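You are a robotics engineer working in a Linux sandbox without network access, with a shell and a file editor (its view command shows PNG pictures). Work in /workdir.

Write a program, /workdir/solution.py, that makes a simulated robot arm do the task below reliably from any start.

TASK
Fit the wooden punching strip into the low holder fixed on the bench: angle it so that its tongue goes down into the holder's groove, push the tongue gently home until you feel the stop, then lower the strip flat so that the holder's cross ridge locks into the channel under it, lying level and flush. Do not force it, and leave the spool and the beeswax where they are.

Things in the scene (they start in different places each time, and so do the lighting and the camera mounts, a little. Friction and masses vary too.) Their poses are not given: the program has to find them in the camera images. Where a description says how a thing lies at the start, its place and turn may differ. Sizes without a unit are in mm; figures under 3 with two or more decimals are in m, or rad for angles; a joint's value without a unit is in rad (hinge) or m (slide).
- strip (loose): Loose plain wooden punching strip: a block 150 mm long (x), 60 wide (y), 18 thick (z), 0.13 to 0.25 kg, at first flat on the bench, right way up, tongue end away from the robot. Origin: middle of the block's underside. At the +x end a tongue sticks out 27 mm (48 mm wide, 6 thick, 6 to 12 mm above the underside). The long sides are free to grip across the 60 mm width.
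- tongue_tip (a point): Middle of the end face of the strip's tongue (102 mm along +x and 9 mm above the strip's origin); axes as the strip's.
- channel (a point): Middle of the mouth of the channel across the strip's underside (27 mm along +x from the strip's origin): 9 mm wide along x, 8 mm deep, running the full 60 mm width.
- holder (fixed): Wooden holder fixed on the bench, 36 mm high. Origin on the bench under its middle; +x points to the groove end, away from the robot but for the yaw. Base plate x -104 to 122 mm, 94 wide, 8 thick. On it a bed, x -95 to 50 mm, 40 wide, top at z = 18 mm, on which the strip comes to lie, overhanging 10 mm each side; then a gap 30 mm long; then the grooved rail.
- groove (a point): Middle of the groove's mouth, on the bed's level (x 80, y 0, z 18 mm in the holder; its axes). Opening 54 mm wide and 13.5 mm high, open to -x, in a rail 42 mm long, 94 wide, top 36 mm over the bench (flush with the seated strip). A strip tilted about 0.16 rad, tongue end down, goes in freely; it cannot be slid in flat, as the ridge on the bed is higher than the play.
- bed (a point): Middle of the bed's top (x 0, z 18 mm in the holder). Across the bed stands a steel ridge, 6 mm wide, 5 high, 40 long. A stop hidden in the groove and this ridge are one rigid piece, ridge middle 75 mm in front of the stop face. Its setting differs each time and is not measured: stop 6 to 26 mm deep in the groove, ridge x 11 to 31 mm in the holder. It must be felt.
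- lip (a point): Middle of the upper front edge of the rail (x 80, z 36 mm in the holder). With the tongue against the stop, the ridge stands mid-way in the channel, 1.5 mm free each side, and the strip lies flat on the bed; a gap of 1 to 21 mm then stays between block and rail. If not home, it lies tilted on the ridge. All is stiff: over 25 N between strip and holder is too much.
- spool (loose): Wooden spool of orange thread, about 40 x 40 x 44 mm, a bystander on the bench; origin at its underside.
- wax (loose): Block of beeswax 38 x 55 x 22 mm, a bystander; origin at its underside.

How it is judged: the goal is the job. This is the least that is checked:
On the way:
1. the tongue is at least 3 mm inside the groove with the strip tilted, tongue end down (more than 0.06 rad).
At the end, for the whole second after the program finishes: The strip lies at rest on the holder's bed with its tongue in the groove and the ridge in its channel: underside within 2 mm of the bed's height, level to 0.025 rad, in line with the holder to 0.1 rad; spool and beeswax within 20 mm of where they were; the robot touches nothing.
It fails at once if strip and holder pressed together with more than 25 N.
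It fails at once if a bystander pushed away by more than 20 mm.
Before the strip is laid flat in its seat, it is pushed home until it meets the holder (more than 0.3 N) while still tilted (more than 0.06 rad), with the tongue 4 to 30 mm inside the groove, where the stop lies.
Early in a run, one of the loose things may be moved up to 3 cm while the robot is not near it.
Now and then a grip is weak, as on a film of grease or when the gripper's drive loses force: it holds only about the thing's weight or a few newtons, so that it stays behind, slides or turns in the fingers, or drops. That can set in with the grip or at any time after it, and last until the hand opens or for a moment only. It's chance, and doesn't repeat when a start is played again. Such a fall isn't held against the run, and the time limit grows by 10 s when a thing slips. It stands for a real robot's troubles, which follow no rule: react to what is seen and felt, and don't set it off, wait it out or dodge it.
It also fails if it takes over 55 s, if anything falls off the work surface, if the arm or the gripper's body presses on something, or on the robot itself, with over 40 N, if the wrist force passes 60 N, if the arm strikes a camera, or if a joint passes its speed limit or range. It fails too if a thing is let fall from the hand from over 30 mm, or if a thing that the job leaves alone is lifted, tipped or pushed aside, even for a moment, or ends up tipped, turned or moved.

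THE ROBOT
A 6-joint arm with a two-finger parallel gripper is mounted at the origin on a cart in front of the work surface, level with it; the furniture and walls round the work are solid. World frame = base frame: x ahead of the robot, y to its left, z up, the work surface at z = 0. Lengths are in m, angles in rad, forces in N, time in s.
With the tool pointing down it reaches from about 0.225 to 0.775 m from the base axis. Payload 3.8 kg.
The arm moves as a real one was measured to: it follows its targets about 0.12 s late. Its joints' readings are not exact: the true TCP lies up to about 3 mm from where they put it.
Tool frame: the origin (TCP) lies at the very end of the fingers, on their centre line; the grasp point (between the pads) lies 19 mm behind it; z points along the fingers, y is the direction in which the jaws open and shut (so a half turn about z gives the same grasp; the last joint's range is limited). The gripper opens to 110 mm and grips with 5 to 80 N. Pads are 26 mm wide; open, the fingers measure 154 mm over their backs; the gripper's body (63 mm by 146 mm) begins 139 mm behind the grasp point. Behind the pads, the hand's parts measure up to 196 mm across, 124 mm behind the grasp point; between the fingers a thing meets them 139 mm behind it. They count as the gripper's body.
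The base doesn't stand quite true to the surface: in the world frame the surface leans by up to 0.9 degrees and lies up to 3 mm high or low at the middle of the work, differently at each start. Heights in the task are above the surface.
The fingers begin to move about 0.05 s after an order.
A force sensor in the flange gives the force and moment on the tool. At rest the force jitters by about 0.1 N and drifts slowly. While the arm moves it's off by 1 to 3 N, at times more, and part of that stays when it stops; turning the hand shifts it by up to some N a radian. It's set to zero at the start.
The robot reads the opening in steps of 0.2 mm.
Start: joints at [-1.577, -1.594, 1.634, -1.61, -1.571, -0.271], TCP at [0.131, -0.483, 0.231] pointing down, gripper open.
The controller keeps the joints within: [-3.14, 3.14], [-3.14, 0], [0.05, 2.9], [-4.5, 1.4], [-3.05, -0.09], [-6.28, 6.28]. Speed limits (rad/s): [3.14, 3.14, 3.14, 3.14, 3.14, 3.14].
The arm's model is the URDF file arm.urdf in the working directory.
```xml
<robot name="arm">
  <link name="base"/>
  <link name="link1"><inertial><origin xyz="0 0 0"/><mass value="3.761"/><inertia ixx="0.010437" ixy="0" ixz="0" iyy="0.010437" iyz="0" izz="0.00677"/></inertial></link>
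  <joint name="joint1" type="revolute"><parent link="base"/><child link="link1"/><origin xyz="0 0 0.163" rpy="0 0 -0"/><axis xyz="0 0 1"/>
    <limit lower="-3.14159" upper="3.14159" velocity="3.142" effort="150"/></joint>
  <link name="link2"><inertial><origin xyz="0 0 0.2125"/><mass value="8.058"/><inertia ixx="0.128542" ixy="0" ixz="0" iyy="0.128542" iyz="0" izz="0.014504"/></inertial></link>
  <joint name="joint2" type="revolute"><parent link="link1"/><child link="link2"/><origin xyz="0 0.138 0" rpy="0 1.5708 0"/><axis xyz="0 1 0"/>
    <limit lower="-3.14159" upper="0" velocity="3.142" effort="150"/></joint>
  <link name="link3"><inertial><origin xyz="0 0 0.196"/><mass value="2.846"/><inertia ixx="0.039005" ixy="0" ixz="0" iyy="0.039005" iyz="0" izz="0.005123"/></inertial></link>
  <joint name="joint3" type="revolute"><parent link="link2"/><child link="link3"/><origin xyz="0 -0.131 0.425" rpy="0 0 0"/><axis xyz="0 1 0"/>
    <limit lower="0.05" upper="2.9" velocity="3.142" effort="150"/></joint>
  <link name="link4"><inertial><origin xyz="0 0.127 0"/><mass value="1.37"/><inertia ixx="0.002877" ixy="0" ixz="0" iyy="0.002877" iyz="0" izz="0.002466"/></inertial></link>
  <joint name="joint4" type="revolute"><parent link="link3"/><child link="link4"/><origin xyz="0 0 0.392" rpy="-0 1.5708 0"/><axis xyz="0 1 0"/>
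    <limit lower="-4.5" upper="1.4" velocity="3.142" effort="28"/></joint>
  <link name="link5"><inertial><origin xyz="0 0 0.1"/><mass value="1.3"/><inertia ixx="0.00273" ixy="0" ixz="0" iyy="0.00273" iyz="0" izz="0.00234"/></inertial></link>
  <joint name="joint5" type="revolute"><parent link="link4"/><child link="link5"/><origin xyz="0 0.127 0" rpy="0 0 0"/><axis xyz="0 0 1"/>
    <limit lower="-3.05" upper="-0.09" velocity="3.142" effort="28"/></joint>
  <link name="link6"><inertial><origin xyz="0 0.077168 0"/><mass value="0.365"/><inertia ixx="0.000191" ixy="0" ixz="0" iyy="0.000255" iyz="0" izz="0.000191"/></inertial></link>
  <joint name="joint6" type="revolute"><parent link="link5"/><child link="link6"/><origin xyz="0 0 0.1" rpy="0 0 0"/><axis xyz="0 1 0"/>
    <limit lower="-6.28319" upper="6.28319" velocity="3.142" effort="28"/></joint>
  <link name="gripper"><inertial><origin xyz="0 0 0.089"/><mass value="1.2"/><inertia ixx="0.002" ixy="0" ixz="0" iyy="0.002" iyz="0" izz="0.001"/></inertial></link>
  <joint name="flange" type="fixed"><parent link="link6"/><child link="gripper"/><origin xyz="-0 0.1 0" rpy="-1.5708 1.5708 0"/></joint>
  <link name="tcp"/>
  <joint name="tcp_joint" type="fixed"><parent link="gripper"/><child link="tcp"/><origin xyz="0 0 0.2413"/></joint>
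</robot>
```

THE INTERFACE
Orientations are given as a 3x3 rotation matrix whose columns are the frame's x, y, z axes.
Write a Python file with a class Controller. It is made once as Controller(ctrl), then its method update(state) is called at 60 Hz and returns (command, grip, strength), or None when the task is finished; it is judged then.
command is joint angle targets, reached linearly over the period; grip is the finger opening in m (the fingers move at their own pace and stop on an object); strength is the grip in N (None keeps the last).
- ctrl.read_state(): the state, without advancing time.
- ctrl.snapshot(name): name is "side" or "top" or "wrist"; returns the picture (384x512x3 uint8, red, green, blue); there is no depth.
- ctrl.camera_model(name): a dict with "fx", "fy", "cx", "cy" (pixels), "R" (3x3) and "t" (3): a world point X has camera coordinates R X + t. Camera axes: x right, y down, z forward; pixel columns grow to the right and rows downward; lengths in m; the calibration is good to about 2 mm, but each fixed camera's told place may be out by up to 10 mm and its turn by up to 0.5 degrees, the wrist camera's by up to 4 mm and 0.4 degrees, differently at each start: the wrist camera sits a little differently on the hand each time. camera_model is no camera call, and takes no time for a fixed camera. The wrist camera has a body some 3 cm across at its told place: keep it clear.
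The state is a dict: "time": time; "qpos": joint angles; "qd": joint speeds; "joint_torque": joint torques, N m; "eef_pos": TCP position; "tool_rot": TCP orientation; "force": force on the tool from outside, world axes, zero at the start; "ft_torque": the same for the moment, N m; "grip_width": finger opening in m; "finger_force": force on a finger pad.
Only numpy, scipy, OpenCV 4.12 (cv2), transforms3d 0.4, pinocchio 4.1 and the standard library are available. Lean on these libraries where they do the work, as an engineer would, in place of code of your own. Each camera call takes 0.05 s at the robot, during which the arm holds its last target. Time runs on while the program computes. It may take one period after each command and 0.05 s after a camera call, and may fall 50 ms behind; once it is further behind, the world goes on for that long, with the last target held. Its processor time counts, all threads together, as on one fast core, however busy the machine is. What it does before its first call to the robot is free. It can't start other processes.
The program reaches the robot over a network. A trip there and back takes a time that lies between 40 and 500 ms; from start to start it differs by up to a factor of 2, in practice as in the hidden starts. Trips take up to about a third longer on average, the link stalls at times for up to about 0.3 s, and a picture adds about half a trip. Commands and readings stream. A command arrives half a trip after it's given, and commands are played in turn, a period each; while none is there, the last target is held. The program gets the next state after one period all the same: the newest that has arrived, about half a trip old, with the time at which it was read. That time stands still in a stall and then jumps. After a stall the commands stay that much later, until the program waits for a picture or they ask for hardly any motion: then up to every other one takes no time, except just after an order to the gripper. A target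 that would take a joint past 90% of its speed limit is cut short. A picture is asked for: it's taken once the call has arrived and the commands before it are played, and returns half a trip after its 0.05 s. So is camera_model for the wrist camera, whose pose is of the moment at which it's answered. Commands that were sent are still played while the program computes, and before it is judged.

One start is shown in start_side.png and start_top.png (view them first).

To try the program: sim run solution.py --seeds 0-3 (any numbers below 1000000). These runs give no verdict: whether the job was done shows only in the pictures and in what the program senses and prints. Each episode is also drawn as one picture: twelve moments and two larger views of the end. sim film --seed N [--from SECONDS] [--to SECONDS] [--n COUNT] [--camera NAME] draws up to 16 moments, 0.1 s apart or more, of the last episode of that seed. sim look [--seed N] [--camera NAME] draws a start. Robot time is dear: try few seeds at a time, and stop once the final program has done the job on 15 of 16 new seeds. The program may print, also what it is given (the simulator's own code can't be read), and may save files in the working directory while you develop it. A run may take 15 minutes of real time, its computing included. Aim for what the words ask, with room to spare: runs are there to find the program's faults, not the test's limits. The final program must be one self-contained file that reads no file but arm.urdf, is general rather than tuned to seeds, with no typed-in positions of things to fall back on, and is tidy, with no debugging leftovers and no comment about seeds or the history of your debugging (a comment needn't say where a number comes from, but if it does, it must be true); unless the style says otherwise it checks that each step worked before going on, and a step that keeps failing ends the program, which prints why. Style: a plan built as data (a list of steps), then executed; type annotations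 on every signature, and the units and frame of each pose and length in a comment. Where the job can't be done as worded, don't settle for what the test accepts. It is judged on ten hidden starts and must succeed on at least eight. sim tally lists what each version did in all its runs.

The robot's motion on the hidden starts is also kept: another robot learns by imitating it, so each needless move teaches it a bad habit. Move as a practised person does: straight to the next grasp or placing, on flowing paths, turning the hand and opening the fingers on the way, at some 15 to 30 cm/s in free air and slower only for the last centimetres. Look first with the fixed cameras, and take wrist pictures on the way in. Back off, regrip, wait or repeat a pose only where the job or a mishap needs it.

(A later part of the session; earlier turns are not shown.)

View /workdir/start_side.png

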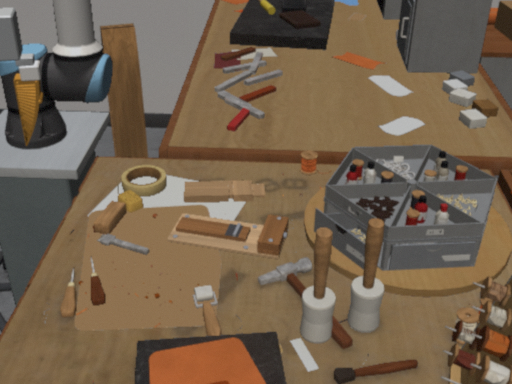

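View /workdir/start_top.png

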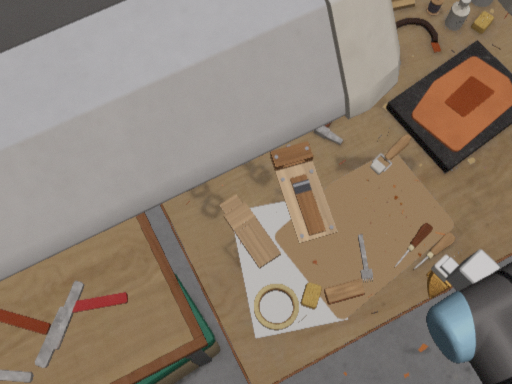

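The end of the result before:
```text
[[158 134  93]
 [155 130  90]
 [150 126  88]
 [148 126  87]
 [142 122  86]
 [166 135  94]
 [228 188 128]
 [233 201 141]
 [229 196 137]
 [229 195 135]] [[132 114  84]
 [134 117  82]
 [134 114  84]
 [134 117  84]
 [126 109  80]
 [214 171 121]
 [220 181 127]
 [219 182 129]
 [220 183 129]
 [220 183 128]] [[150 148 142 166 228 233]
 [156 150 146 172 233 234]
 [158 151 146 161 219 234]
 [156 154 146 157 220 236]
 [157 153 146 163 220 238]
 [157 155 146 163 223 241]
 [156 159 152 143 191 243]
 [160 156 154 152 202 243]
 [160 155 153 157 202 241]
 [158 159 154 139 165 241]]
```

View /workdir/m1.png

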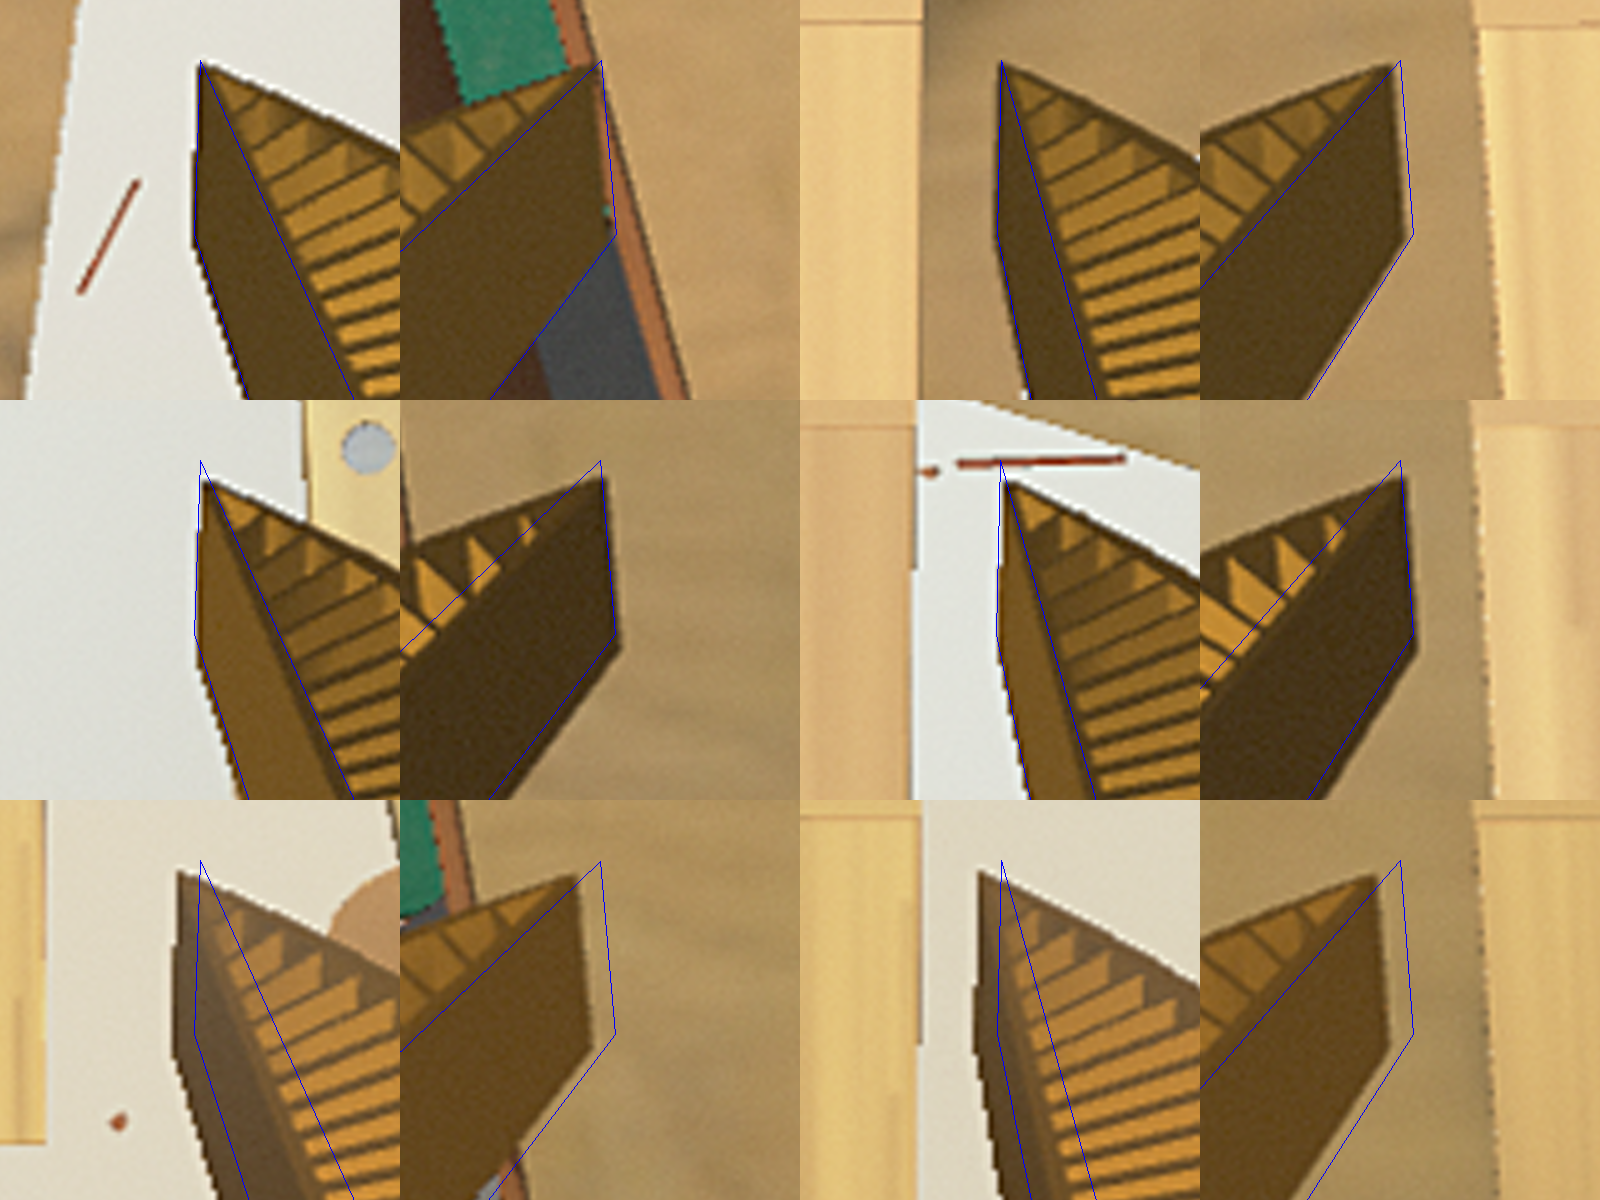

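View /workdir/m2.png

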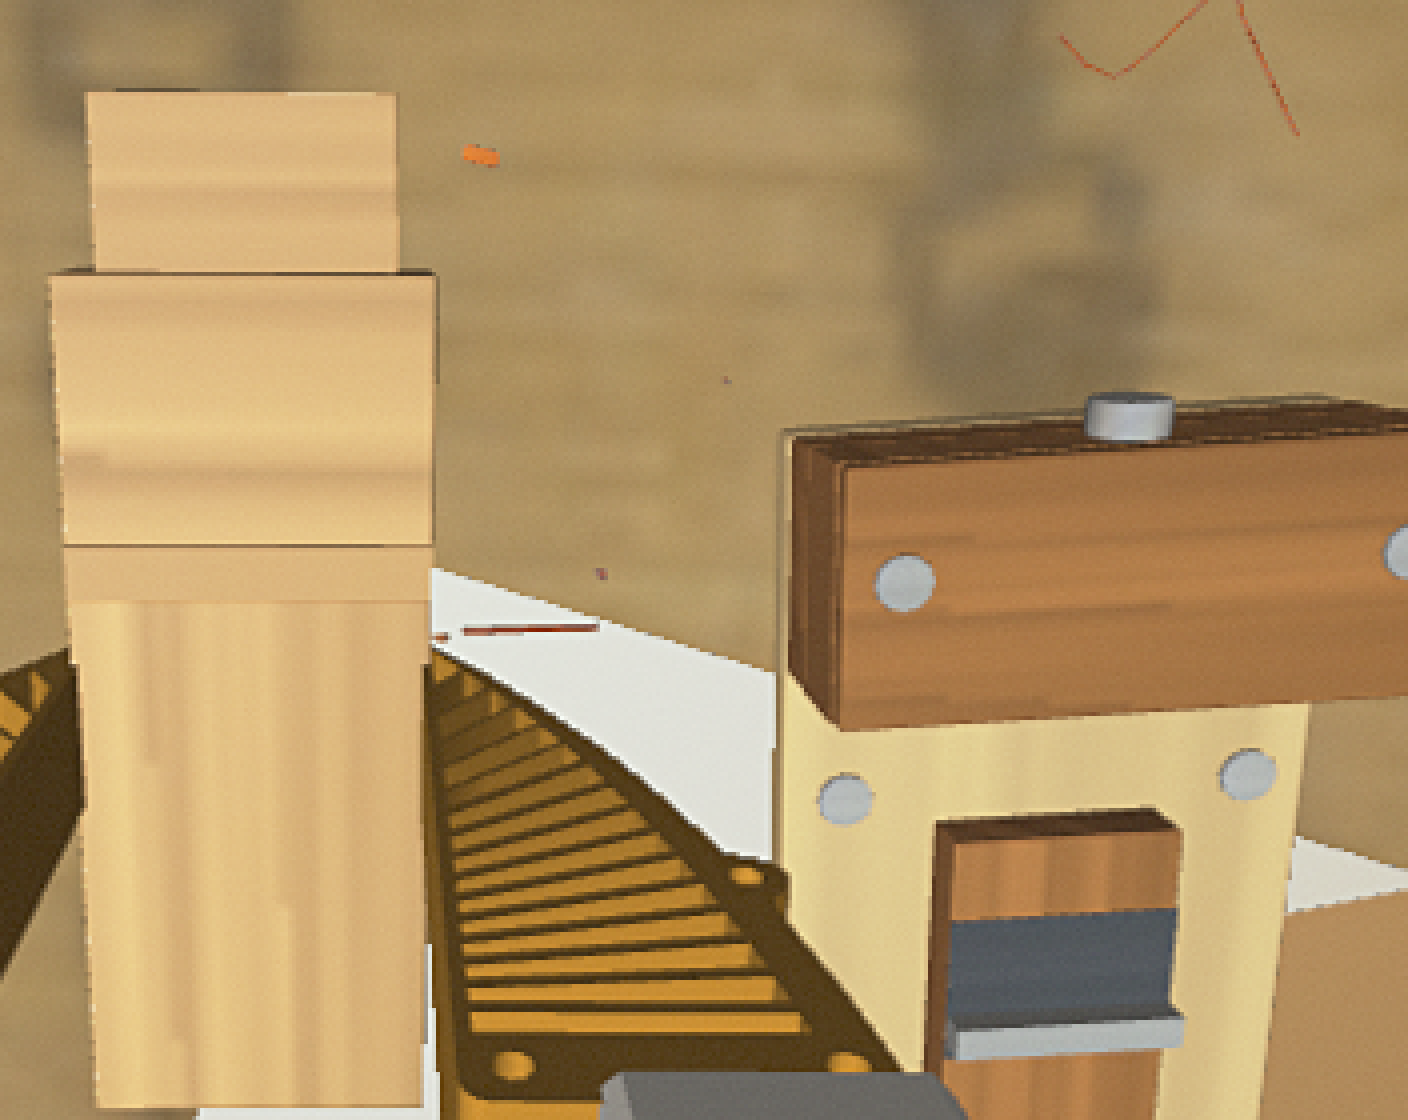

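```bash
cd /workdir; cat > p_vision.py <<'E'
"""Fit the punching strip into its holder: tongue in, feel the stop, lay it flat.

Units are m, rad, N and s unless a comment says otherwise. A pose is a 4x4 matrix;
`a_in_b` is the pose of frame a in frame b, and a pose without that suffix is in the world.
A twist is (x, y, z, rx, ry, rz), a small shift and turn in an object's own frame.
"""
from __future__ import annotations

import itertools
from collections import deque
from dataclasses import dataclass
from typing import Any, Callable, Iterator, Sequence

import cv2
import numpy as np
import pinocchio as pin
from scipy.interpolate import BPoly
from scipy.optimize import least_squares
from scipy.spatial.transform import Rotation

cv2.setNumThreads(1)

Array = np.ndarray
MM = 1e-3

# ---------------------------------------------------------------- geometry

# Boxes as (x0, x1, y0, y1, z0, z1) in m, each in its object's frame.
STRIP_BOXES = MM * np.array([[-75, 75, -30, 30, 0, 18], [75, 102, -24, 24, 6, 12]])
HOLDER_BOXES = MM * np.array([[-104, 122, -47, 47, 0, 8], [-95, 50, -20, 20, 8, 18],
                              [80, 122, -47, 47, 8, 36]])
PAD_HALF = 13 * MM                       # half a pad's width, along the tool's x


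def pose(xyz: Sequence[float] = (0, 0, 0), turn: Sequence[float] = (0, 0, 0)) -> Array:
    """Pose from a position (m) and a rotation vector (rad), both in the parent frame."""
    out = np.eye(4)
    out[:3, :3] = cv2.Rodrigues(np.array(turn, float))[0]
    out[:3, 3] = xyz
    return out


def inv(frame: Array) -> Array:
    """Inverse of a pose."""
    return np.linalg.inv(frame)


def apply(frame: Array, points: Array) -> Array:
    """Points (m) given in `frame`, expressed in its parent."""
    return points @ frame[:3, :3].T + frame[:3, 3]


def twist(start: Array, end: Array) -> Array:
    """The twist (m, rad; in `start`) that leads from one pose to another."""
    step = inv(start) @ end
    return np.r_[step[:3, 3], Rotation.from_matrix(step[:3, :3]).as_rotvec()]


def yaw_of(frame: Array) -> float:
    """Heading (rad) of a frame's x axis about its parent's z."""
    return float(np.arctan2(frame[1, 0], frame[0, 0]))


def box_edges(boxes: Array) -> Array:
    """The edges of boxes as pairs of end points (m, the boxes' frame)."""
    edges = []
    for box in boxes:
        corners = np.array(list(itertools.product(*box.reshape(3, 2))))
        edges += [(a, b) for a, b in itertools.combinations(corners, 2) if np.sum(a != b) == 1]
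    return np.array(edges)


def finger_boxes(width: float) -> Array:
    """Stepped boxes (m, tool frame) round the tapered fingers at an opening `width` (m)."""
    steps = MM * np.array([[-15, 0, 8], [-40, -15, 16], [-80, -40, 27], [-130, -80, 36]])
    return np.array([[-PAD_HALF - MM, PAD_HALF + MM,
                      *sorted((side * (width / 2 - MM), side * (width / 2 + thick))), z0, z1]
                     for side in (-1, 1) for z0, z1, thick in steps])


@dataclass(frozen=True)
class Shape:
    """Short pieces of an object's edges, and the boxes that make it up (m, its own frame)."""
    middles: Array
    halves: Array                        # from a piece's middle to its end
    boxes: Array

    @staticmethod
    def of(edges: Array, boxes: Array, piece: float = 7 * MM) -> Shape:
        middles, halves = [], []
        for a, b in edges:
            count = max(1, round(np.linalg.norm(b - a) / piece))
            middles += [a + (b - a) * (i + 0.5) / count for i in range(count)]
            halves += [(b - a) / (2 * count)] * count
        return Shape(np.array(middles), np.array(halves), boxes)


def pad_shape(width: float) -> Shape:
    """The pads' ends and their edges farthest from the camera (m, tool frame)."""
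    edges = []
    for y in (-width / 2, width / 2):
        edges += [[(-PAD_HALF, y, 0), (PAD_HALF, y, 0)], [(PAD_HALF, y, 0), (PAD_HALF, y, -0.04)]]
    return Shape.of(np.array(edges), np.empty((0, 6)), 4 * MM)


STRIP = Shape.of(box_edges(STRIP_BOXES), STRIP_BOXES)
HOLDER = Shape.of(box_edges(HOLDER_BOXES), HOLDER_BOXES)

# ---------------------------------------------------------------- vision

Solid = tuple[Array, Array]              # a world pose, and boxes (m) in that frame


@dataclass(frozen=True)
class Fit:
    """An object's pose (world) and how well the picture bears it out."""
    pose: Array
    support: float                       # share of the visible edge pieces found in place
    pieces: int                          # number of visible edge pieces


class View:
    """One picture, in which objects are found by their edges."""

    BINS = 12                            # edge directions told apart

    def __init__(self, picture: Array, model: dict[str, Any], camera: Array | None = None) -> None:
        """`camera` is the camera's world pose, if known better than `model` tells it."""
        self.picture = picture.astype(np.float32)
        self.focal = np.array([model["fx"], model["fy"]])
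        self.centre = np.array([model["cx"], model["cy"]])
        self.camera = told_pose(model) if camera is None else camera
        self.size = np.array(picture.shape[1::-1])
        self.maps = self._edge_maps()

    def _edge_maps(self) -> Array:
        """Per direction and pixel, how much it looks like an edge of that direction (0..1)."""
        smooth = cv2.GaussianBlur(np.log(self.picture + 12), (0, 0), 0.8)
        gx, gy = (cv2.Sobel(smooth, -1, *order, scale=0.25) for order in ((1, 0), (0, 1)))
        ones = np.ones((1, 3), np.float32)
        xx, xy, yy = (cv2.GaussianBlur(cv2.transform(a * b, ones), (0, 0), 1.0)
                      for a, b in ((gx, gx), (gx, gy), (gy, gy)))
        across = []
        for angle in np.arange(self.BINS) * np.pi / self.BINS:
            c, s = float(np.cos(angle)), float(np.sin(angle))
            slope = np.sqrt(np.maximum(c * c * xx + 2 * c * s * xy + s * s * yy, 0))
            across.append(slope / (slope + 0.08))
        maps = np.maximum(np.array(across) - np.roll(across, self.BINS // 2, axis=0), 0)
        maps[:, [0, -1], :] = maps[:, :, [0, -1]] = 0
        return np.sqrt(maps)

    def project(self, points: Array) -> Array:
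        """Pixels of world points (m)."""
        seen = (points - self.camera[:3, 3]) @ self.camera[:3, :3]
        return seen[..., :2] / seen[..., 2:] * self.focal + self.centre

    def _visible(self, shape: Shape, at: Array, others: Sequence[Solid]) -> tuple[Array, Array]:
        """Middles and halves (m, object frame) of the pieces that the camera can see."""
        points = apply(at, shape.middles)
        pixels = self.project(points)
        free = np.all((pixels > 5) & (pixels < self.size - 6), axis=1)
        for frame, boxes in [(at, shape.boxes + 0.02 * MM * np.array([1, -1] * 3)), *others]:
            start = apply(inv(frame), points)[:, None]
            ray = apply(inv(frame), self.camera[:3, 3]) - start + 1e-12
            low, high = (boxes[:, 0::2] - start) / ray, (boxes[:, 1::2] - start) / ray
            enter, leave = np.minimum(low, high).max(axis=2), np.maximum(low, high).min(axis=2)
            free &= ~np.any(leave > np.maximum(enter, 0), axis=1)
        free &= np.linalg.norm(self.project(apply(at, shape.middles + shape.halves)) - pixels,
                               axis=1) > 0.4 * self._scale(at) * np.linalg.norm(shape.halves, axis=1)
        return shape.middles[free], shape.halves[free]

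    def _scale(self, at: Array) -> float:
        """Pixels per m at an object's distance."""
        return float(self.focal[0] / np.linalg.norm(at[:3, 3] - self.camera[:3, 3]))

    def _normals(self, at: Array, middles: Array, halves: Array) -> Array:
        """Unit vectors across the pieces, in the picture."""
        along = self.project(apply(at, middles + halves)) - self.project(apply(at, middles - halves))
        return along[:, ::-1] * [-1, 1] / np.linalg.norm(along, axis=1, keepdims=True)

    def sweep(self, shape: Shape, guesses: Sequence[Array], shifts: Array,
              others: Sequence[Solid] = (), every: int = 1) -> Array:
        """Edge scores (0..1) of each guessed world pose moved by each world shift (m)."""
        turn = self.camera[:3, :3]
        moved = (shifts @ turn).astype(np.float32)
        scores = np.zeros((len(guesses), len(shifts)))
        for row, at in zip(scores, guesses):
            middles, halves = (part[::every] for part in self._visible(shape, at, others))
            normals = self._normals(at, middles, halves)
            bins = np.rint(np.arctan2(normals[:, 1], normals[:, 0]) / np.pi * self.BINS).astype(int)
            points = ((apply(at, middles) - self.camera[:3, 3]) @ turn).astype(np.float32)
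            for index in set(bins % self.BINS):
                group = points[bins % self.BINS == index]
                depth = moved[:, 2] + group[:, 2:]
                u, v = ((moved[:, k] + group[:, k:k + 1]) / depth * float(self.focal[k])
                        + float(self.centre[k]) for k in (0, 1))
                row += cv2.remap(self.maps[index], u, v, cv2.INTER_LINEAR).sum(axis=0)
            row /= max(len(middles), 20)
        return scores

    def search(self, shape: Shape, guesses: Sequence[Array], shifts: Array,
               others: Sequence[Solid] = (), keep: int = 1, every: int = 1) -> list[tuple[float, Array]]:
        """The best `keep` distinct (score, world pose) pairs of a sweep."""
        scores = self.sweep(shape, guesses, shifts, others, every)
        found = []
        for _ in range(keep):
            guess, shift = np.unravel_index(scores.argmax(), scores.shape)
            found.append((float(scores[guess, shift]), pose(shifts[shift]) @ guesses[guess]))
            scores[:, np.linalg.norm(shifts - shifts[shift], axis=1) < 15 * MM] = 0
        return found

    def _edge_offsets(self, at: Array, middles: Array, halves: Array,
                      radius: float) -> tuple[Array, Array, Array]:
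        """Per piece: its normal, the way along it to the nearest clear edge (pixels), a weight."""
        normals = self._normals(at, middles, halves)
        along = np.linspace(-0.8, 0.8, 7)[:, None]
        pixels = self.project(apply(at, middles[:, None] + along * halves[:, None]))
        steps = np.arange(-radius - 1.5, radius + 1.6, 0.25)
        grid = (pixels[:, :, None] + steps[:, None] * normals[:, None, None]).astype(np.float32)
        colours = cv2.remap(self.picture, grid.reshape(-1, len(steps), 2), None, cv2.INTER_LINEAR,
                            borderMode=cv2.BORDER_REPLICATE)
        profile = colours.reshape(len(middles), len(along), len(steps), 3).mean(axis=1)
        slope = np.linalg.norm(profile[:, 6:] - profile[:, :-6], axis=2)
        steps = steps[3:-3]
        peak = np.pad((slope[:, 1:-1] >= slope[:, :-2]) & (slope[:, 1:-1] > slope[:, 2:]),
                      ((0, 0), (1, 1)))
        merit = peak * slope / (slope + 25) * np.exp(-0.5 * (steps / radius) ** 2)
        best = np.clip(merit.argmax(axis=1), 1, len(steps) - 2)
        rows = np.arange(len(best))
        before, top, after = (slope[rows, best + k] for k in (-1, 0, 1))
        fine = np.clip(0.5 * (before - after) / (before - 2 * top + after - 1e-6), -0.5, 0.5)
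        return normals, steps[best] + 0.25 * fine, peak[rows, best] * np.clip((top - 5) / 20, 0, 1)

    def fit(self, shape: Shape, start: Array, prior: Array, spread: Sequence[float],
            others: Sequence[Solid] = ()) -> Fit:
        """Refine the world pose `start`; `spread` is the twist by which `prior` may be out."""
        state = twist(prior, start)
        at, support, middles = start, 0.0, np.empty((0, 3))
        for radius in (4.0, 3.0, 2.0, 1.5):
            middles, halves = self._visible(shape, at, others)
            if len(middles) < 10:
                return Fit(at, 0.0, len(middles))
            normals, offsets, weights = self._edge_offsets(at, middles, halves, radius)
            seen = self.project(apply(at, middles)) + offsets[:, None] * normals

            def misses(x: Array) -> Array:
                now = self.project(apply(prior @ pose(x[:3], x[3:]), middles))
                return np.sum((now - seen) * normals, axis=1)

            def residuals(x: Array) -> Array:
                miss, soft = misses(x), radius / 3
                robust = np.sign(miss) * soft * np.sqrt(np.log1p((miss / soft) ** 2))
                return np.r_[weights * robust / 0.6, x / spread]

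            state = least_squares(residuals, state, x_scale=spread, method="lm", max_nfev=40).x
            at = prior @ pose(state[:3], state[3:])
            support = float(np.mean((np.abs(misses(state)) < 1.0) & (weights > 0.3)))
        return Fit(at, support, len(middles))


def told_pose(model: dict[str, Any]) -> Array:
    """A camera's world pose according to its model."""
    world_in_camera = np.eye(4)
    world_in_camera[:3, :3], world_in_camera[:3, 3] = model["R"], model["t"]
    return inv(world_in_camera)


def flat_grid(reach: float, step: float) -> Array:
    """Level world shifts (m) on a grid, out to `reach`."""
    line = np.arange(-round(reach / step), round(reach / step) + 1) * step
    x, y = np.meshgrid(line, line)
    inside = np.hypot(x, y) <= reach + step / 2
    return np.c_[x[inside], y[inside], np.zeros(inside.sum())]


def turned(at: Array, reach: float, step: float, axis: Sequence[float] = (0, 0, 1)) -> list[Array]:
    """A pose turned about one of its own axes by up to `reach` either way (rad)."""
    count = round(reach / step)
    return [at @ pose(turn=np.multiply(axis, k * step)) for k in range(-count, count + 1)]
E
cat > t2.py <<'E'
from p_vision import *
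import pickle,time
np.set_printoptions(precision=2,suppress=True,linewidth=170)
def draw(v,shape,at,others,im,S=2):
    m,h=v._visible(shape,at,others)
    for a,b in zip(v.project(apply(at,m-h*.6)),v.project(apply(at,m+h*.6))):
        cv2.line(im,tuple((((a+.5)*S-.5)*16).astype(int)),tuple((((b+.5)*S-.5)*16).astype(int)),(0,0,255),1,cv2.LINE_AA,4)
def show(T): return np.r_[T[:3,3]*1e3,Rotation.from_matrix(T[:3,:3]).as_euler('xyz')*1e3]
def tool(st):
    T=np.eye(4);T[:3,:3]=st['tool_rot'];T[:3,3]=st['eef_pos'];return T
FL=pose(turn=(0,np.pi,0))
if __name__=='__main__':
  rows=[]
  for k in range(3):
    log,p=pickle.load(open(f'data/r_{k}.pkl','rb'));D={x[0]:x for x in p}
    M=inv(tool(D['start'][4]))@told_pose(D['start'][3])
    for t in('open','start','hover'):
        st=D[t][4];T=tool(st);t0=time.process_time();v=View(D[t][2],D[t][3],T@M);t1=time.process_time()
        sh=pad_shape(st['grip_width'])
        s,g=v.search(sh,[T],flat_grid(.007,.0007))[0]
        f=v.fit(sh,g,T,[.002]*3+[1e-4]*3); print(k,t,show(inv(T)@f.pose),f.support,s,t1-t0,time.process_time()-t1)
    M=inv(f.pose)@T@M
    _,c,h,G,_=D['est']
    S=pose([c[1],c[2],0],[0,0,c[3]]); H=pose([h[1],h[2],0],[0,0,h[3]])
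    if k==1:H=pose([.493,-.343,0],[0,0,.1])
    row=[]
    for t in('hover','open','closed','pre'):
        st=D[t][4];T=tool(st);v=View(D[t][2],D[t][3],T@M);F=[(T,finger_boxes(st['grip_width']))]
        if t=='pre': S=T@G
        t1=time.process_time()
        s,g=v.search(STRIP,turned(S,.06,.02),flat_grid(.01,.0015),F)[0]
        f=v.fit(STRIP,g,S,[.01,.01,.004,.02,.02,.05],F); S=f.pose; G=inv(T)@S
        print(' ',t,'strip',show(S),'inhand',show(FL@G),round(f.support,2),f.pieces,round(s,2),round(time.process_time()-t1,3))
        O=F+[(S,STRIP_BOXES)]
        s,g=v.search(HOLDER,turned(H,.06,.02),flat_grid(.02,.0015),O)[0]
        f=v.fit(HOLDER,g,H,[.01,.01,.004,.01,.01,.05],O)
        print('     holder',show(f.pose),round(f.support,2),f.pieces,round(s,2),'groove',apply(f.pose,np.array([.08,0,.018]))*1e3)
        im=cv2.resize(D[t][2],None,fx=2,fy=2); draw(v,STRIP,S,F,im); draw(v,HOLDER,f.pose,O,im)
        if t in('hover','pre'): row.append(im[:680,250:])
    rows.append(np.vstack(row))
  cv2.imwrite('m1.png',np.hstack(rows)[...,::-1])
E
python3 t2.py
```

View /workdir/m1.png

```text
0 open [ 0.15  0.63 -1.49 -0.   -0.   -0.  ] 1.0 0.730494037270546 0.18519576800000004 0.031495427999999936
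0 start [-0.15  0.69 -1.59 -0.    0.   -0.  ] 1.0 0.5838144719600677 0.10704245099999987 0.031999846000000165
0 hover [ 0.16  0.6  -1.18 -0.   -0.   -0.  ] 0.96875 0.6459237188100815 0.02814259099999994 0.04016726700000017
  hover strip [ 583.71 -177.62   -2.38   -1.95   -4.49 -134.21] inhand [ 21.91   4.57 -82.39  -1.95  -4.46  15.77] 1.0 80 0.68 0.074
     holder [ 472.66 -410.33   -7.32   -8.88  -17.73   25.52] 0.9 164 0.61 groove [ 552.3  -408.14   12.09]
  open strip [ 583.2  -178.43   -2.47   -1.38  -11.48 -134.66] inhand [ -0.46  -1.49  -9.48  -1.33 -11.39   5.35] 1.0 84 0.73 0.073
     holder [ 471.73 -409.18   -3.74   -5.54   -1.89   15.18] 0.72 69 0.7 groove [ 551.68 -407.86   14.41]
  closed strip [ 583.53 -176.94   -2.54    6.12   -3.9  -135.23] inhand [-0.28  0.03 -9.53  6.14 -3.92  4.84] 1.0 69 0.74 0.052
     holder [ 471.49 -409.45   -4.12   -6.75   -2.23   15.59] 0.77 69 0.74 groove [ 551.44 -408.08   14.05]
  pre strip [ 443.2  -405.42   46.39    9.63  163.01   34.89] inhand [-0.37  0.19 -9.89  8.46  2.85  4.77] 1.0 69 0.67 0.067
     holder [ 468.91 -407.19   -5.24   -1.36   -9.52   25.22] 0.88 52 0.62 groove [ 548.71 -405.15   13.52]
1 open [ 2.85 -0.19  1.22  0.   -0.    0.  ] 1.0 0.6720441281795502 0.06942928100000012 0.032984869999999944
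1 start [ 2.83 -0.11  1.11  0.   -0.    0.  ] 1.0 0.5598915964365005 0.028958719999999882 0.030435143000000053
1 hover [ 2.87 -0.17  1.26  0.   -0.    0.  ] 1.0 0.6569174528121948 0.03552231299999997 0.034910045999999806
  hover strip [ 547.24 -207.11   -0.94    7.98   -5.96   47.46] inhand [  7.13   9.66 -80.96   8.    -5.9   47.46] 1.0 112 0.62 0.056
     holder [ 483.88 -355.5    -2.46   13.02   -6.7   109.63] 0.93 156 0.56 groove [ 563.3  -346.99   16.07]
  open strip [ 547.37 -207.19   -0.53    0.88    4.37   47.47] inhand [ 1.73  0.14 -7.52  0.79  4.38 -2.5 ] 0.98 84 0.73 0.07
     holder [ 483.02 -355.87   -3.12   16.06   -2.78  108.89] 0.91 161 0.57 groove [ 562.53 -347.47   15.1 ]
  closed strip [ 547.26 -207.45   -0.35   -2.74   -0.98   46.98] inhand [ 1.61 -0.07 -7.37 -2.74 -0.95 -3.04] 1.0 72 0.69 0.074
     holder [ 483.   -356.03   -3.21   16.3    -3.24  109.63] 0.85 190 0.61 groove [ 562.49 -347.58   15.05]
  pre strip [ 410.86 -348.71   48.17    4.1   164.87  195.99] inhand [ 1.73  0.07 -7.74  4.25  4.68 -4.05] 0.99 72 0.69 0.069
     holder [ 482.33 -353.83   -4.28   21.51   -6.83  112.85] 0.98 65 0.51 groove [ 561.74 -345.22   14.26]
2 open [ 1.94  3.22 -0.53 -0.   -0.   -0.  ] 1.0 0.6903646737337112 0.03237051400000013 0.033181352000000164
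2 start [ 1.72  3.33 -0.45 -0.   -0.   -0.  ] 1.0 0.5615932196378708 0.02629437999999995 0.02996419699999997
2 hover [ 1.94  3.22 -0.26 -0.   -0.   -0.  ] 0.96875 0.6596555560827255 0.028968861000000068 0.0296755179999999
  hover strip [ 515.06 -210.01   -0.23   -3.14    2.87  -26.93] inhand [ 14.21  -9.45 -80.23  -3.13   2.85  23.07] 1.0 75 0.66 0.046
     holder [ 500.87 -351.43   -1.47   13.75    8.94  208.37] 0.98 188 0.62 groove [ 579.35 -335.09   15.81]
  open strip [ 514.23 -210.45   -0.74   -5.52   11.34  -26.  ] inhand [ 1.19 -4.22 -7.73 -5.56 11.33  3.96] 0.94 84 0.72 0.063
     holder [ 500.48 -351.79   -0.99   13.49    9.05  208.12] 0.95 178 0.62 groove [ 578.96 -335.47   16.29]
  closed strip [ 514.57 -206.4    -0.55   -9.65   10.82  -29.81] inhand [ 1.39 -0.2  -7.57 -9.7  10.85  0.13] 0.93 71 0.68 0.066
     holder [ 500.46 -351.87   -1.05   13.26    9.47  208.67] 0.94 209 0.62 groove [ 578.93 -335.49   16.19]
  pre strip [ 465.81 -354.99   48.77   -4.38  159.02  215.64] inhand [ 1.6  -0.22 -7.18 -4.09 -1.11 -4.38] 0.87 71 0.63 0.091
     holder [ 498.23 -350.53   -1.11    6.15   -3.6   208.36] 1.0 51 0.66 groove [ 576.46 -334.1    17.18]
```

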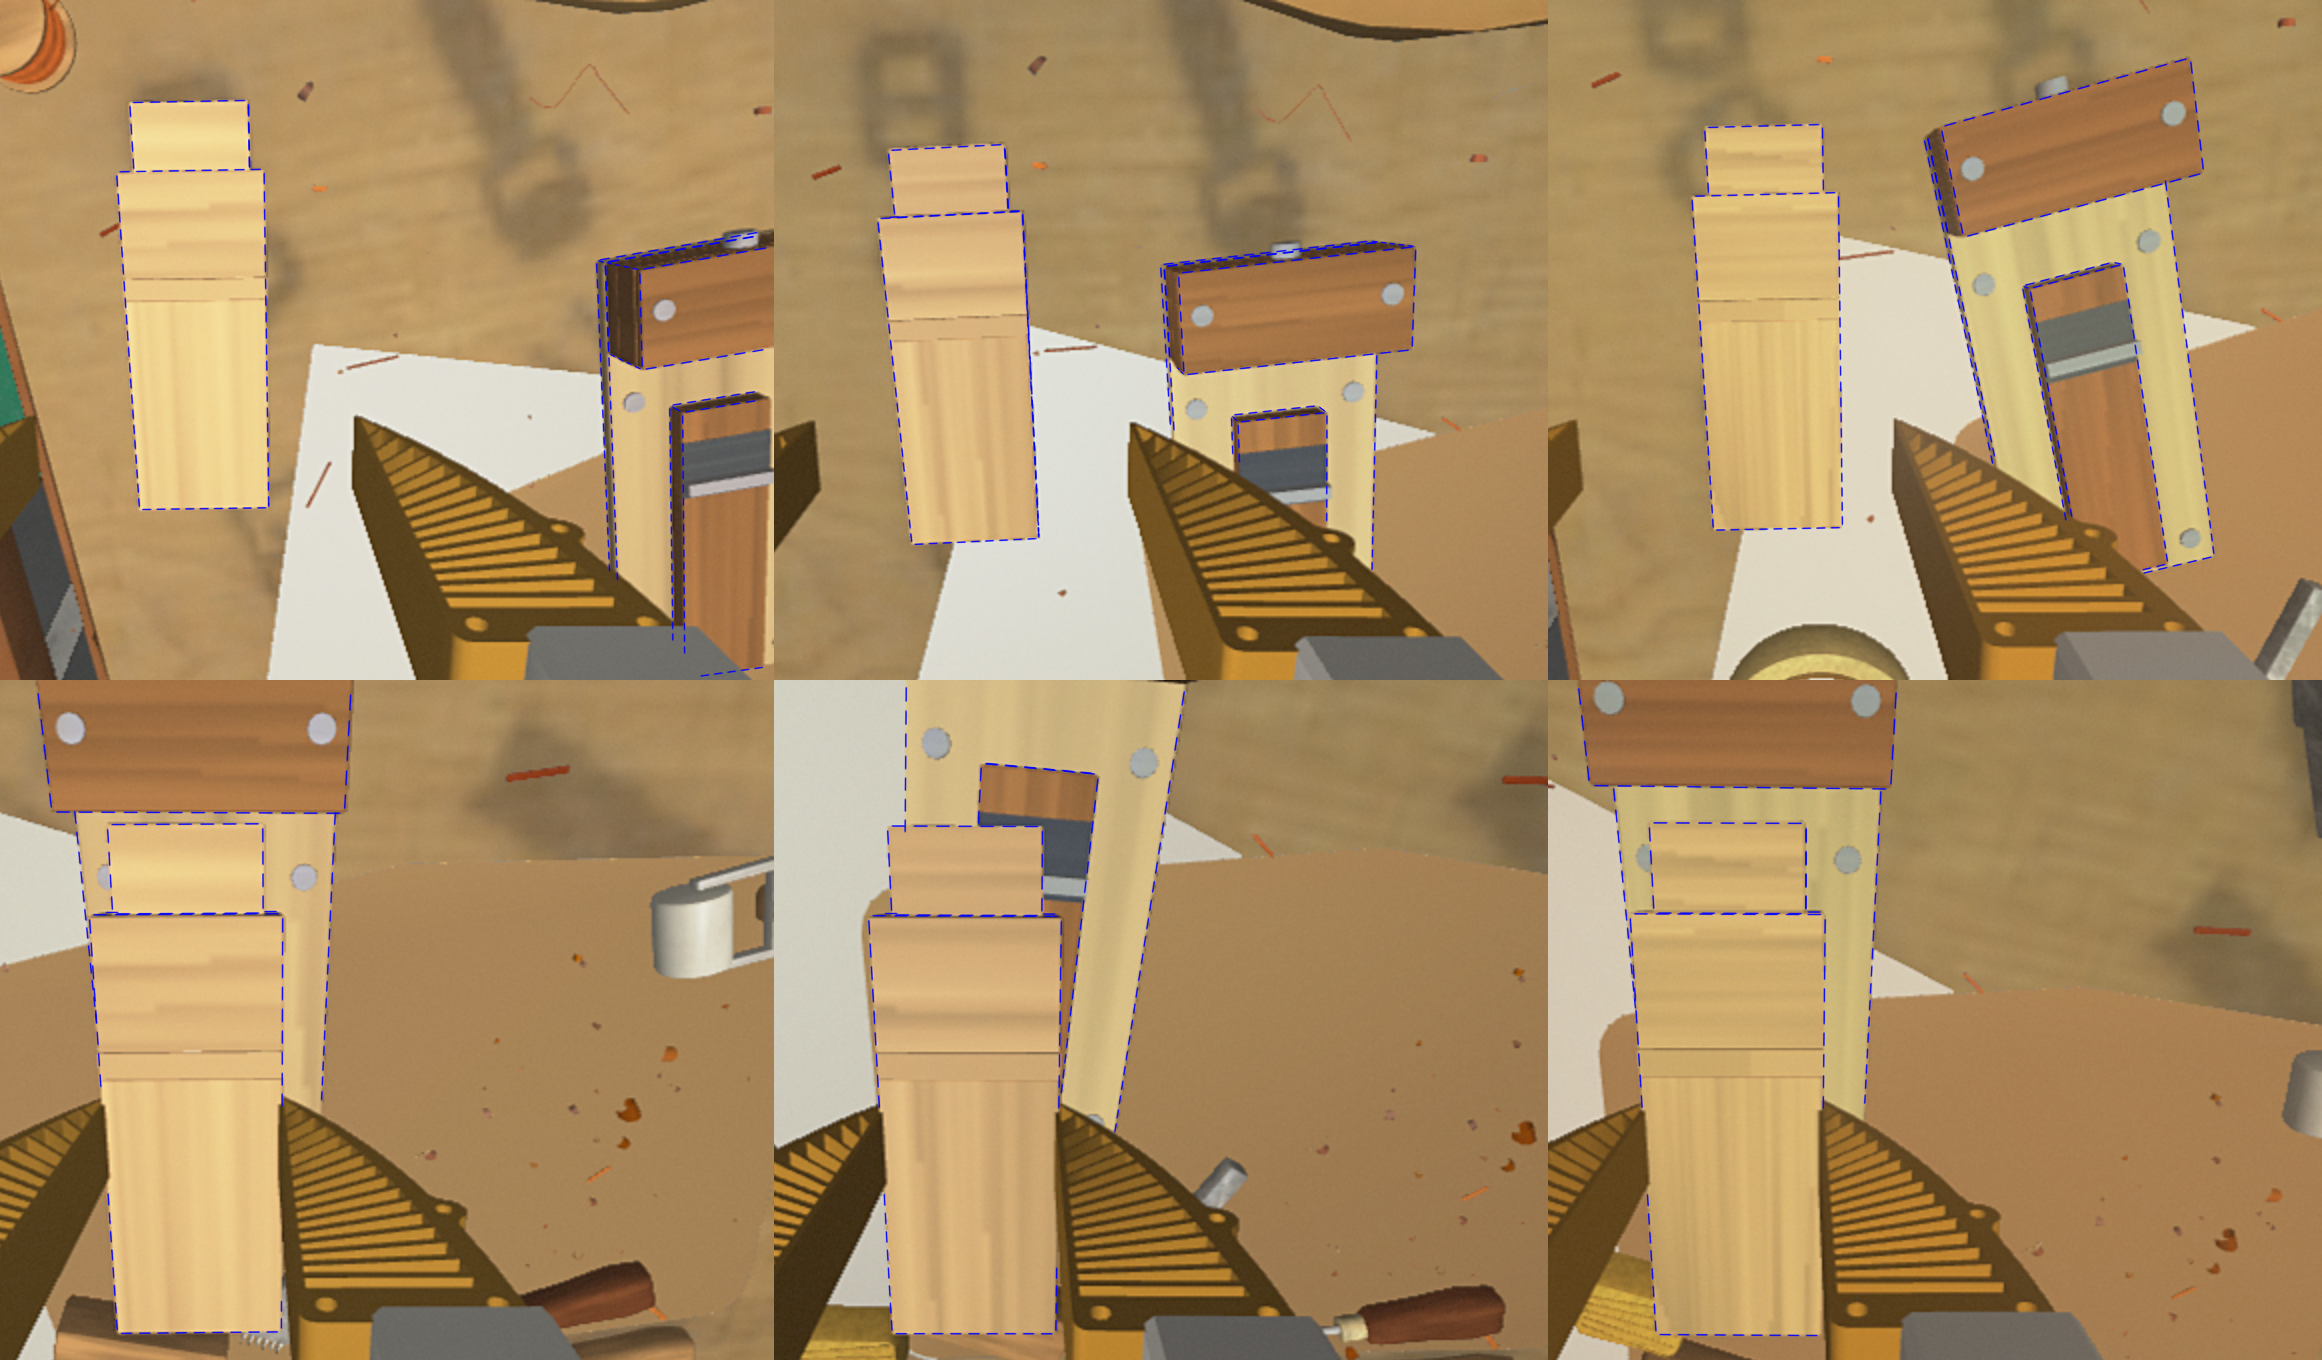

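```bash
cd /workdir; cat > t3.py <<'E'
from t2 import *
for k in range(3):
    log,p=pickle.load(open(f'data/r_{k}.pkl','rb'));D={x[0]:x for x in p}
    M=inv(tool(D['start'][4]))@told_pose(D['start'][3])
    st=D['open'][4];T=tool(st);v=View(D['open'][2],D['open'][3],T@M);sh=pad_shape(st['grip_width'])
    f=v.fit(sh,v.search(sh,[T],flat_grid(.007,.0007))[0][1],T,[.002]*3+[1e-4]*3);M=inv(f.pose)@T@M
    _,c,h,G,_=D['est']
    S=pose([c[1],c[2],0],[0,0,c[3]]); H=pose([h[1],h[2],0],[0,0,h[3]])
    if k==1:H=pose([.493,-.343,0],[0,0,.1])
    obs=[]
    def add(v,name,shape,at,O,T):
        m,hh=v._visible(shape,at,O); n,o,w=v._edge_offsets(at,m,hh,1.5)
        obs.append((name,m,n,v.project(apply(at,m))+o[:,None]*n,w,T))
    for t in('hover','open','closed','pre'):
        st=D[t][4];T=tool(st);v=View(D[t][2],D[t][3],T@M);F=[(T,finger_boxes(st['grip_width']))]
        if t=='pre': S=T@G
        S=v.fit(STRIP,v.search(STRIP,turned(S,.06,.02),flat_grid(.01,.0015),F)[0][1],S,[.01,.01,.004,.02,.02,.05],F).pose;G=inv(T)@S
        if t in('hover','open'): add(v,0,STRIP,S,F,T);S0=S
        O=F+[(S,STRIP_BOXES)]
        Hf=v.fit(HOLDER,v.search(HOLDER,turned(H,.06,.02),flat_grid(.02,.0015),O)[0][1],H,[.01,.01,.004,.01,.01,.05],O).pose
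        add(v,1,HOLDER,Hf,O,T)
    for free in([],[18],[19],[12,13,14,15,16,17],[12,13,14,15,16,17,18,19]):
      idx=list(range(12))+free
      def res(y):
        x=np.zeros(20);x[idx]=y; P=[S0@pose(x[:3],x[3:6]),Hf@pose(x[6:9],x[9:12])];r=[]
        for name,m,n,seen,w,T in obs:
            c=apply(inv(T@M@pose(x[12:15],x[15:18]))@P[name],m);u=c[:,:2]/c[:,2:]
            u=u*(1+x[18]*(u**2).sum(1,keepdims=True))*(1+x[19])*v.focal+v.centre
            r.append(((u-seen)*n).sum(1)*w)
        return np.concatenate(r+[x[12:15]/.002,x[15:18]/.01])
      r=least_squares(res,np.zeros(len(idx)),loss='cauchy',f_scale=.5,x_scale=.001);print(k,free,round(r.cost,1),r.x[12:]*1e3)
E
python3 t3.py
```

```text
0 [] 57.7 []
0 [18] 55.4 [19.07]
0 [19] 57.6 [-3.34]
0 [12, 13, 14, 15, 16, 17] 27.7 [ 0.19 12.75 -0.02 -5.97 10.39 11.81]
0 [12, 13, 14, 15, 16, 17, 18, 19] 26.3 [  0.08  17.45  -0.   -10.07  12.19   9.26   0.35 -13.51]
1 [] 62.9 []
1 [18] 62.7 [8.02]
1 [19] 60.5 [15.28]
1 [12, 13, 14, 15, 16, 17] 40.3 [ 0.18 12.37  0.21 -4.11  9.66  1.15]
1 [12, 13, 14, 15, 16, 17, 18, 19] 39.6 [-0.16 22.52  0.53 -2.28 18.68 -5.35 -8.04 -7.01]
2 [] 63.9 []
2 [18] 62.5 [-11.24]
2 [19] 61.5 [-12.31]
2 [12, 13, 14, 15, 16, 17] 32.4 [ 0.5  -0.14 -0.22 -4.71 -0.16 19.54]
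2 [12, 13, 14, 15, 16, 17, 18, 19] 29.0 [  0.02   0.41   0.12  -7.94  -1.98  18.84  -9.08 -13.09]
```

```bash
cd /workdir; cat > t4.py <<'E'
from t2 import *
import sys
d=pickle.load(open('data/c0_0.pkl','rb'))
L=[]
def locate(v,shape,centre,reach,turn,others,keep,ok=lambda T:True):
    g=flat_grid(reach,.006)+centre
    c=v.search(shape,turned(np.eye(4),turn,.07),g,others,keep=keep,every=3)
    return c
for s in range(30):
    v=View(cv2.imread(f'data/top_{s}.png')[...,::-1].copy(),d['top'][1]);w=View(cv2.imread(f'data/side_{s}.png')[...,::-1].copy(),d['side'][1])
    t=time.process_time();res=[]
    for shape,turn in((HOLDER,.49),(STRIP,.77)):
        if shape is HOLDER:
            g=flat_grid(.8,.006);px=v.project(g);g=g[(g[:,0]>.25)&np.all((px>40)&(px<v.size-40),axis=1)]
        else:
            g=flat_grid(.35,.006)+H[:3,3];l=apply(inv(H),g);g=g[(abs(l[:,1])>.075)|(abs(l[:,0])>.18)]
        mid=pose(g.mean(0))
        c=v.search(shape,turned(mid,turn,.07),g-mid[:3,3],keep=5,every=2)
        r=[]
        for sc,T in c:
            a,T=v.search(shape,turned(T,.05,.025),flat_grid(.006,.0015))[0]
            b,_=w.search(shape,[T],flat_grid(.04,.003))[0]
            r.append((a+b,sc,a,b,T))
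        i=int(np.argmax([x[0] for x in r]));r.sort(key=lambda x:-x[0]);H=r[0][4];res.append(H)
        print(s,len(g),i,np.array(r[0][:4]),np.array(r[1][:4]),show(H)[[0,1,5]],end='  ')
    print(round(time.process_time()-t,2))
E
python3 t4.py
```

```text
0 10447 0 [1.11 0.53 0.56 0.56] [1.1  0.47 0.54 0.56] [ 469.5 -195.    45. ]  0 9376 0 [1.07 0.56 0.58 0.49] [1.   0.53 0.53 0.47] [ 498. -354.  255.]  0.87
1 10447 0 [1.06 0.62 0.63 0.43] [1.03 0.42 0.47 0.55] [ 528.  -334.5  280. ]  1 9376 0 [1.03 0.53 0.54 0.49] [0.93 0.48 0.46 0.47] [ 532.5 -193.5   25. ]  0.54
2 10447 0 [0.98 0.53 0.54 0.44] [0.77 0.43 0.37 0.4 ] [ 504.  -343.5  115. ]  2 9374 0 [1.02 0.56 0.55 0.47] [0.91 0.51 0.5  0.41] [ 546. -210.   45.]  0.56
3 10447 0 [1.15 0.58 0.59 0.56] [0.96 0.42 0.42 0.54] [ 487.5 -402.    25. ]  3 9376 0 [1.07 0.57 0.59 0.47] [0.88 0.5  0.49 0.39] [ 580.5 -165.  -115. ]  0.73
4 10447 0 [1.02 0.56 0.57 0.45] [0.93 0.45 0.48 0.45] [ 534.  -214.5 -185. ]  4 9376 0 [1.02 0.51 0.52 0.5 ] [0.92 0.48 0.49 0.43] [ 501.  -367.5  210. ]  0.73
5 10447 0 [1.07 0.51 0.54 0.53] [0.8  0.42 0.38 0.42] [ 475.5 -393.   -95. ]  5 9382 0 [1.06 0.51 0.53 0.53] [0.87 0.48 0.48 0.39] [ 507. -222. -535.]  0.97
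6 10447 0 [1.04 0.52 0.54 0.5 ] [0.85 0.38 0.4  0.45] [ 595.5 -186.  -115. ]  6 9374 0 [1.15 0.57 0.58 0.57] [0.91 0.46 0.47 0.44] [ 520.5 -429.    45. ]  0.72
7 10447 0 [1.03 0.54 0.55 0.49] [0.92 0.44 0.45 0.47] [ 528.  -160.5  165. ]  7 9368 2 [0.91 0.5  0.51 0.4 ] [0.83 0.52 0.52 0.31] [ 465.  -370.5  165. ]  0.56
8 10447 0 [1.13 0.56 0.56 0.57] [1.01 0.4  0.45 0.57] [ 511.5 -210.   140. ]  8 9370 2 [0.95 0.49 0.5  0.44] [0.91 0.5  0.49 0.42] [ 508.5 -367.5  -95. ]  0.52
9 10447 0 [1.13 0.54 0.56 0.57] [1.02 0.41 0.46 0.56] [ 540. -309.   25.]  9 9376 0 [1.   0.49 0.5  0.5 ] [0.9  0.45 0.46 0.44] [ 511.5 -162.    95. ]  0.54
10 10447 0 [0.96 0.51 0.54 0.42] [0.82 0.43 0.44 0.39] [ 516. -144. -115.]  10 9374 0 [0.86 0.55 0.55 0.31] [0.84 0.5  0.49 0.35] [ 552. -312.  560.]  0.54
11 10447 0 [1.05 0.52 0.54 0.51] [0.94 0.4  0.45 0.5 ] [ 517.5 -316.5  -95. ]  11 9382 0 [1.03 0.53 0.54 0.49] [0.82 0.46 0.46 0.36] [ 556.5 -195.     0. ]  0.65
12 10447 0 [1.01 0.56 0.58 0.43] [0.94 0.45 0.51 0.44] [ 561.  -166.5 -185. ]  12 9376 0 [0.94 0.53 0.55 0.39] [0.87 0.47 0.47 0.4 ] [ 474. -288.  330.]  0.6
13 10447 4 [0.95 0.41 0.41 0.53] [0.9  0.54 0.54 0.37] [ 487.5 -367.5 -140. ]  13 9370 0 [0.9  0.54 0.56 0.34] [0.88 0.48 0.49 0.39] [ 615. -201. -675.]  0.55
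14 10447 0 [1.02 0.53 0.53 0.49] [0.9  0.4  0.42 0.48] [ 576. -168.  -70.]  14 9374 0 [1.06 0.52 0.53 0.53] [0.87 0.48 0.47 0.41] [ 547.5 -381.   605. ]  0.56
15 10447 0 [1.06 0.57 0.58 0.48] [0.93 0.42 0.42 0.51] [ 594. -180.  115.]  15 9374 0 [1.   0.49 0.48 0.52] [0.99 0.46 0.47 0.52] [ 559.5 -108.    45. ]  0.56
16 10447 0 [1.   0.5  0.52 0.49] [0.86 0.4  0.42 0.45] [ 481.5 -396.   -95. ]  16 9382 0 [1.04 0.52 0.53 0.51] [0.95 0.47 0.45 0.5 ] [ 589.5 -267.   350. ]  0.57
17 10447 0 [1.06 0.54 0.56 0.49] [0.94 0.42 0.46 0.48] [ 574.5 -171.   -25. ]  17 9376 0 [1.03 0.54 0.55 0.48] [0.9  0.47 0.41 0.5 ] [ 526.5 -424.5  395. ]  0.75
18 10447 0 [1.02 0.53 0.54 0.48] [0.92 0.4  0.44 0.48] [ 516.  -304.5 -255. ]  18 9374 0 [1.   0.48 0.49 0.51] [0.93 0.47 0.48 0.46] [ 528. -147.   20.]  0.54
19 10447 0 [1.09 0.56 0.57 0.51] [0.97 0.44 0.5  0.48] [ 490.5 -358.5 -235. ]  19 9376 1 [0.88 0.49 0.48 0.4 ] [0.88 0.49 0.48 0.4 ] [580.5 -42.  -25. ]  0.54
20 10447 0 [0.96 0.53 0.56 0.4 ] [0.91 0.42 0.48 0.43] [ 508.5 -190.5  -90. ]  20 9378 0 [0.85 0.5  0.49 0.36] [0.84 0.49 0.47 0.37] [558. -39.  20.]  0.52
21 10447 0 [0.96 0.55 0.56 0.4 ] [0.87 0.46 0.46 0.41] [ 541.5 -171.  -255. ]  21 9374 0 [0.85 0.49 0.5  0.35] [0.84 0.47 0.47 0.37] [ 444. -363. -140.]  0.54
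22 10447 0 [1.11 0.56 0.57 0.54] [1.02 0.42 0.48 0.54] [ 483.  -373.5  -45. ]  22 9376 0 [1.04 0.55 0.56 0.48] [0.88 0.46 0.46 0.41] [ 484.5 -250.5  -45. ]  0.55
23 10447 0 [1.08 0.53 0.55 0.53] [0.99 0.41 0.47 0.52] [ 493.5 -331.5  165. ]  23 9368 0 [1.   0.49 0.51 0.5 ] [0.87 0.49 0.49 0.38] [ 502.5 -180.  -395. ]  0.54
24 10447 0 [1.08 0.55 0.57 0.51] [1.01 0.44 0.45 0.56] [ 477.  -373.5  -25. ]  24 9376 1 [0.9  0.49 0.5  0.4 ] [0.89 0.49 0.49 0.41] [616.5 -55.5 -25. ]  0.54
25 10447 0 [1.13 0.51 0.55 0.58] [1.06 0.41 0.5  0.57] [ 601.5 -169.5   45. ]  25 9376 3 [0.99 0.49 0.48 0.51] [0.98 0.5  0.52 0.46] [571.5 -37.5  20. ]  0.52
26 10447 0 [0.92 0.53 0.55 0.37] [0.85 0.39 0.44 0.41] [ 528. -375.  115.]  26 9374 0 [0.89 0.52 0.53 0.36] [0.82 0.45 0.46 0.36] [ 535.5 -213.  -115. ]  0.54
27 10447 0 [0.95 0.56 0.56 0.39] [0.81 0.43 0.37 0.44] [ 546.  -358.5  -70. ]  27 9374 0 [1.02 0.52 0.54 0.48] [0.89 0.5  0.49 0.4 ] [ 549.  -118.5  165. ]  0.52
28 10447 0 [1.02 0.56 0.59 0.43] [0.93 0.46 0.51 0.43] [ 579. -171. -185.]  28 9376 0 [0.98 0.54 0.53 0.45] [0.87 0.5  0.49 0.39] [ 538.5 -295.5  -25. ]  0.53
29 10447 0 [1.06 0.56 0.57 0.49] [0.97 0.43 0.48 0.49] [ 484.5 -376.5 -185. ]  29 9376 0 [1.03 0.54 0.54 0.49] [0.92 0.47 0.47 0.45] [ 516. -249. -235.]  0.53
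```

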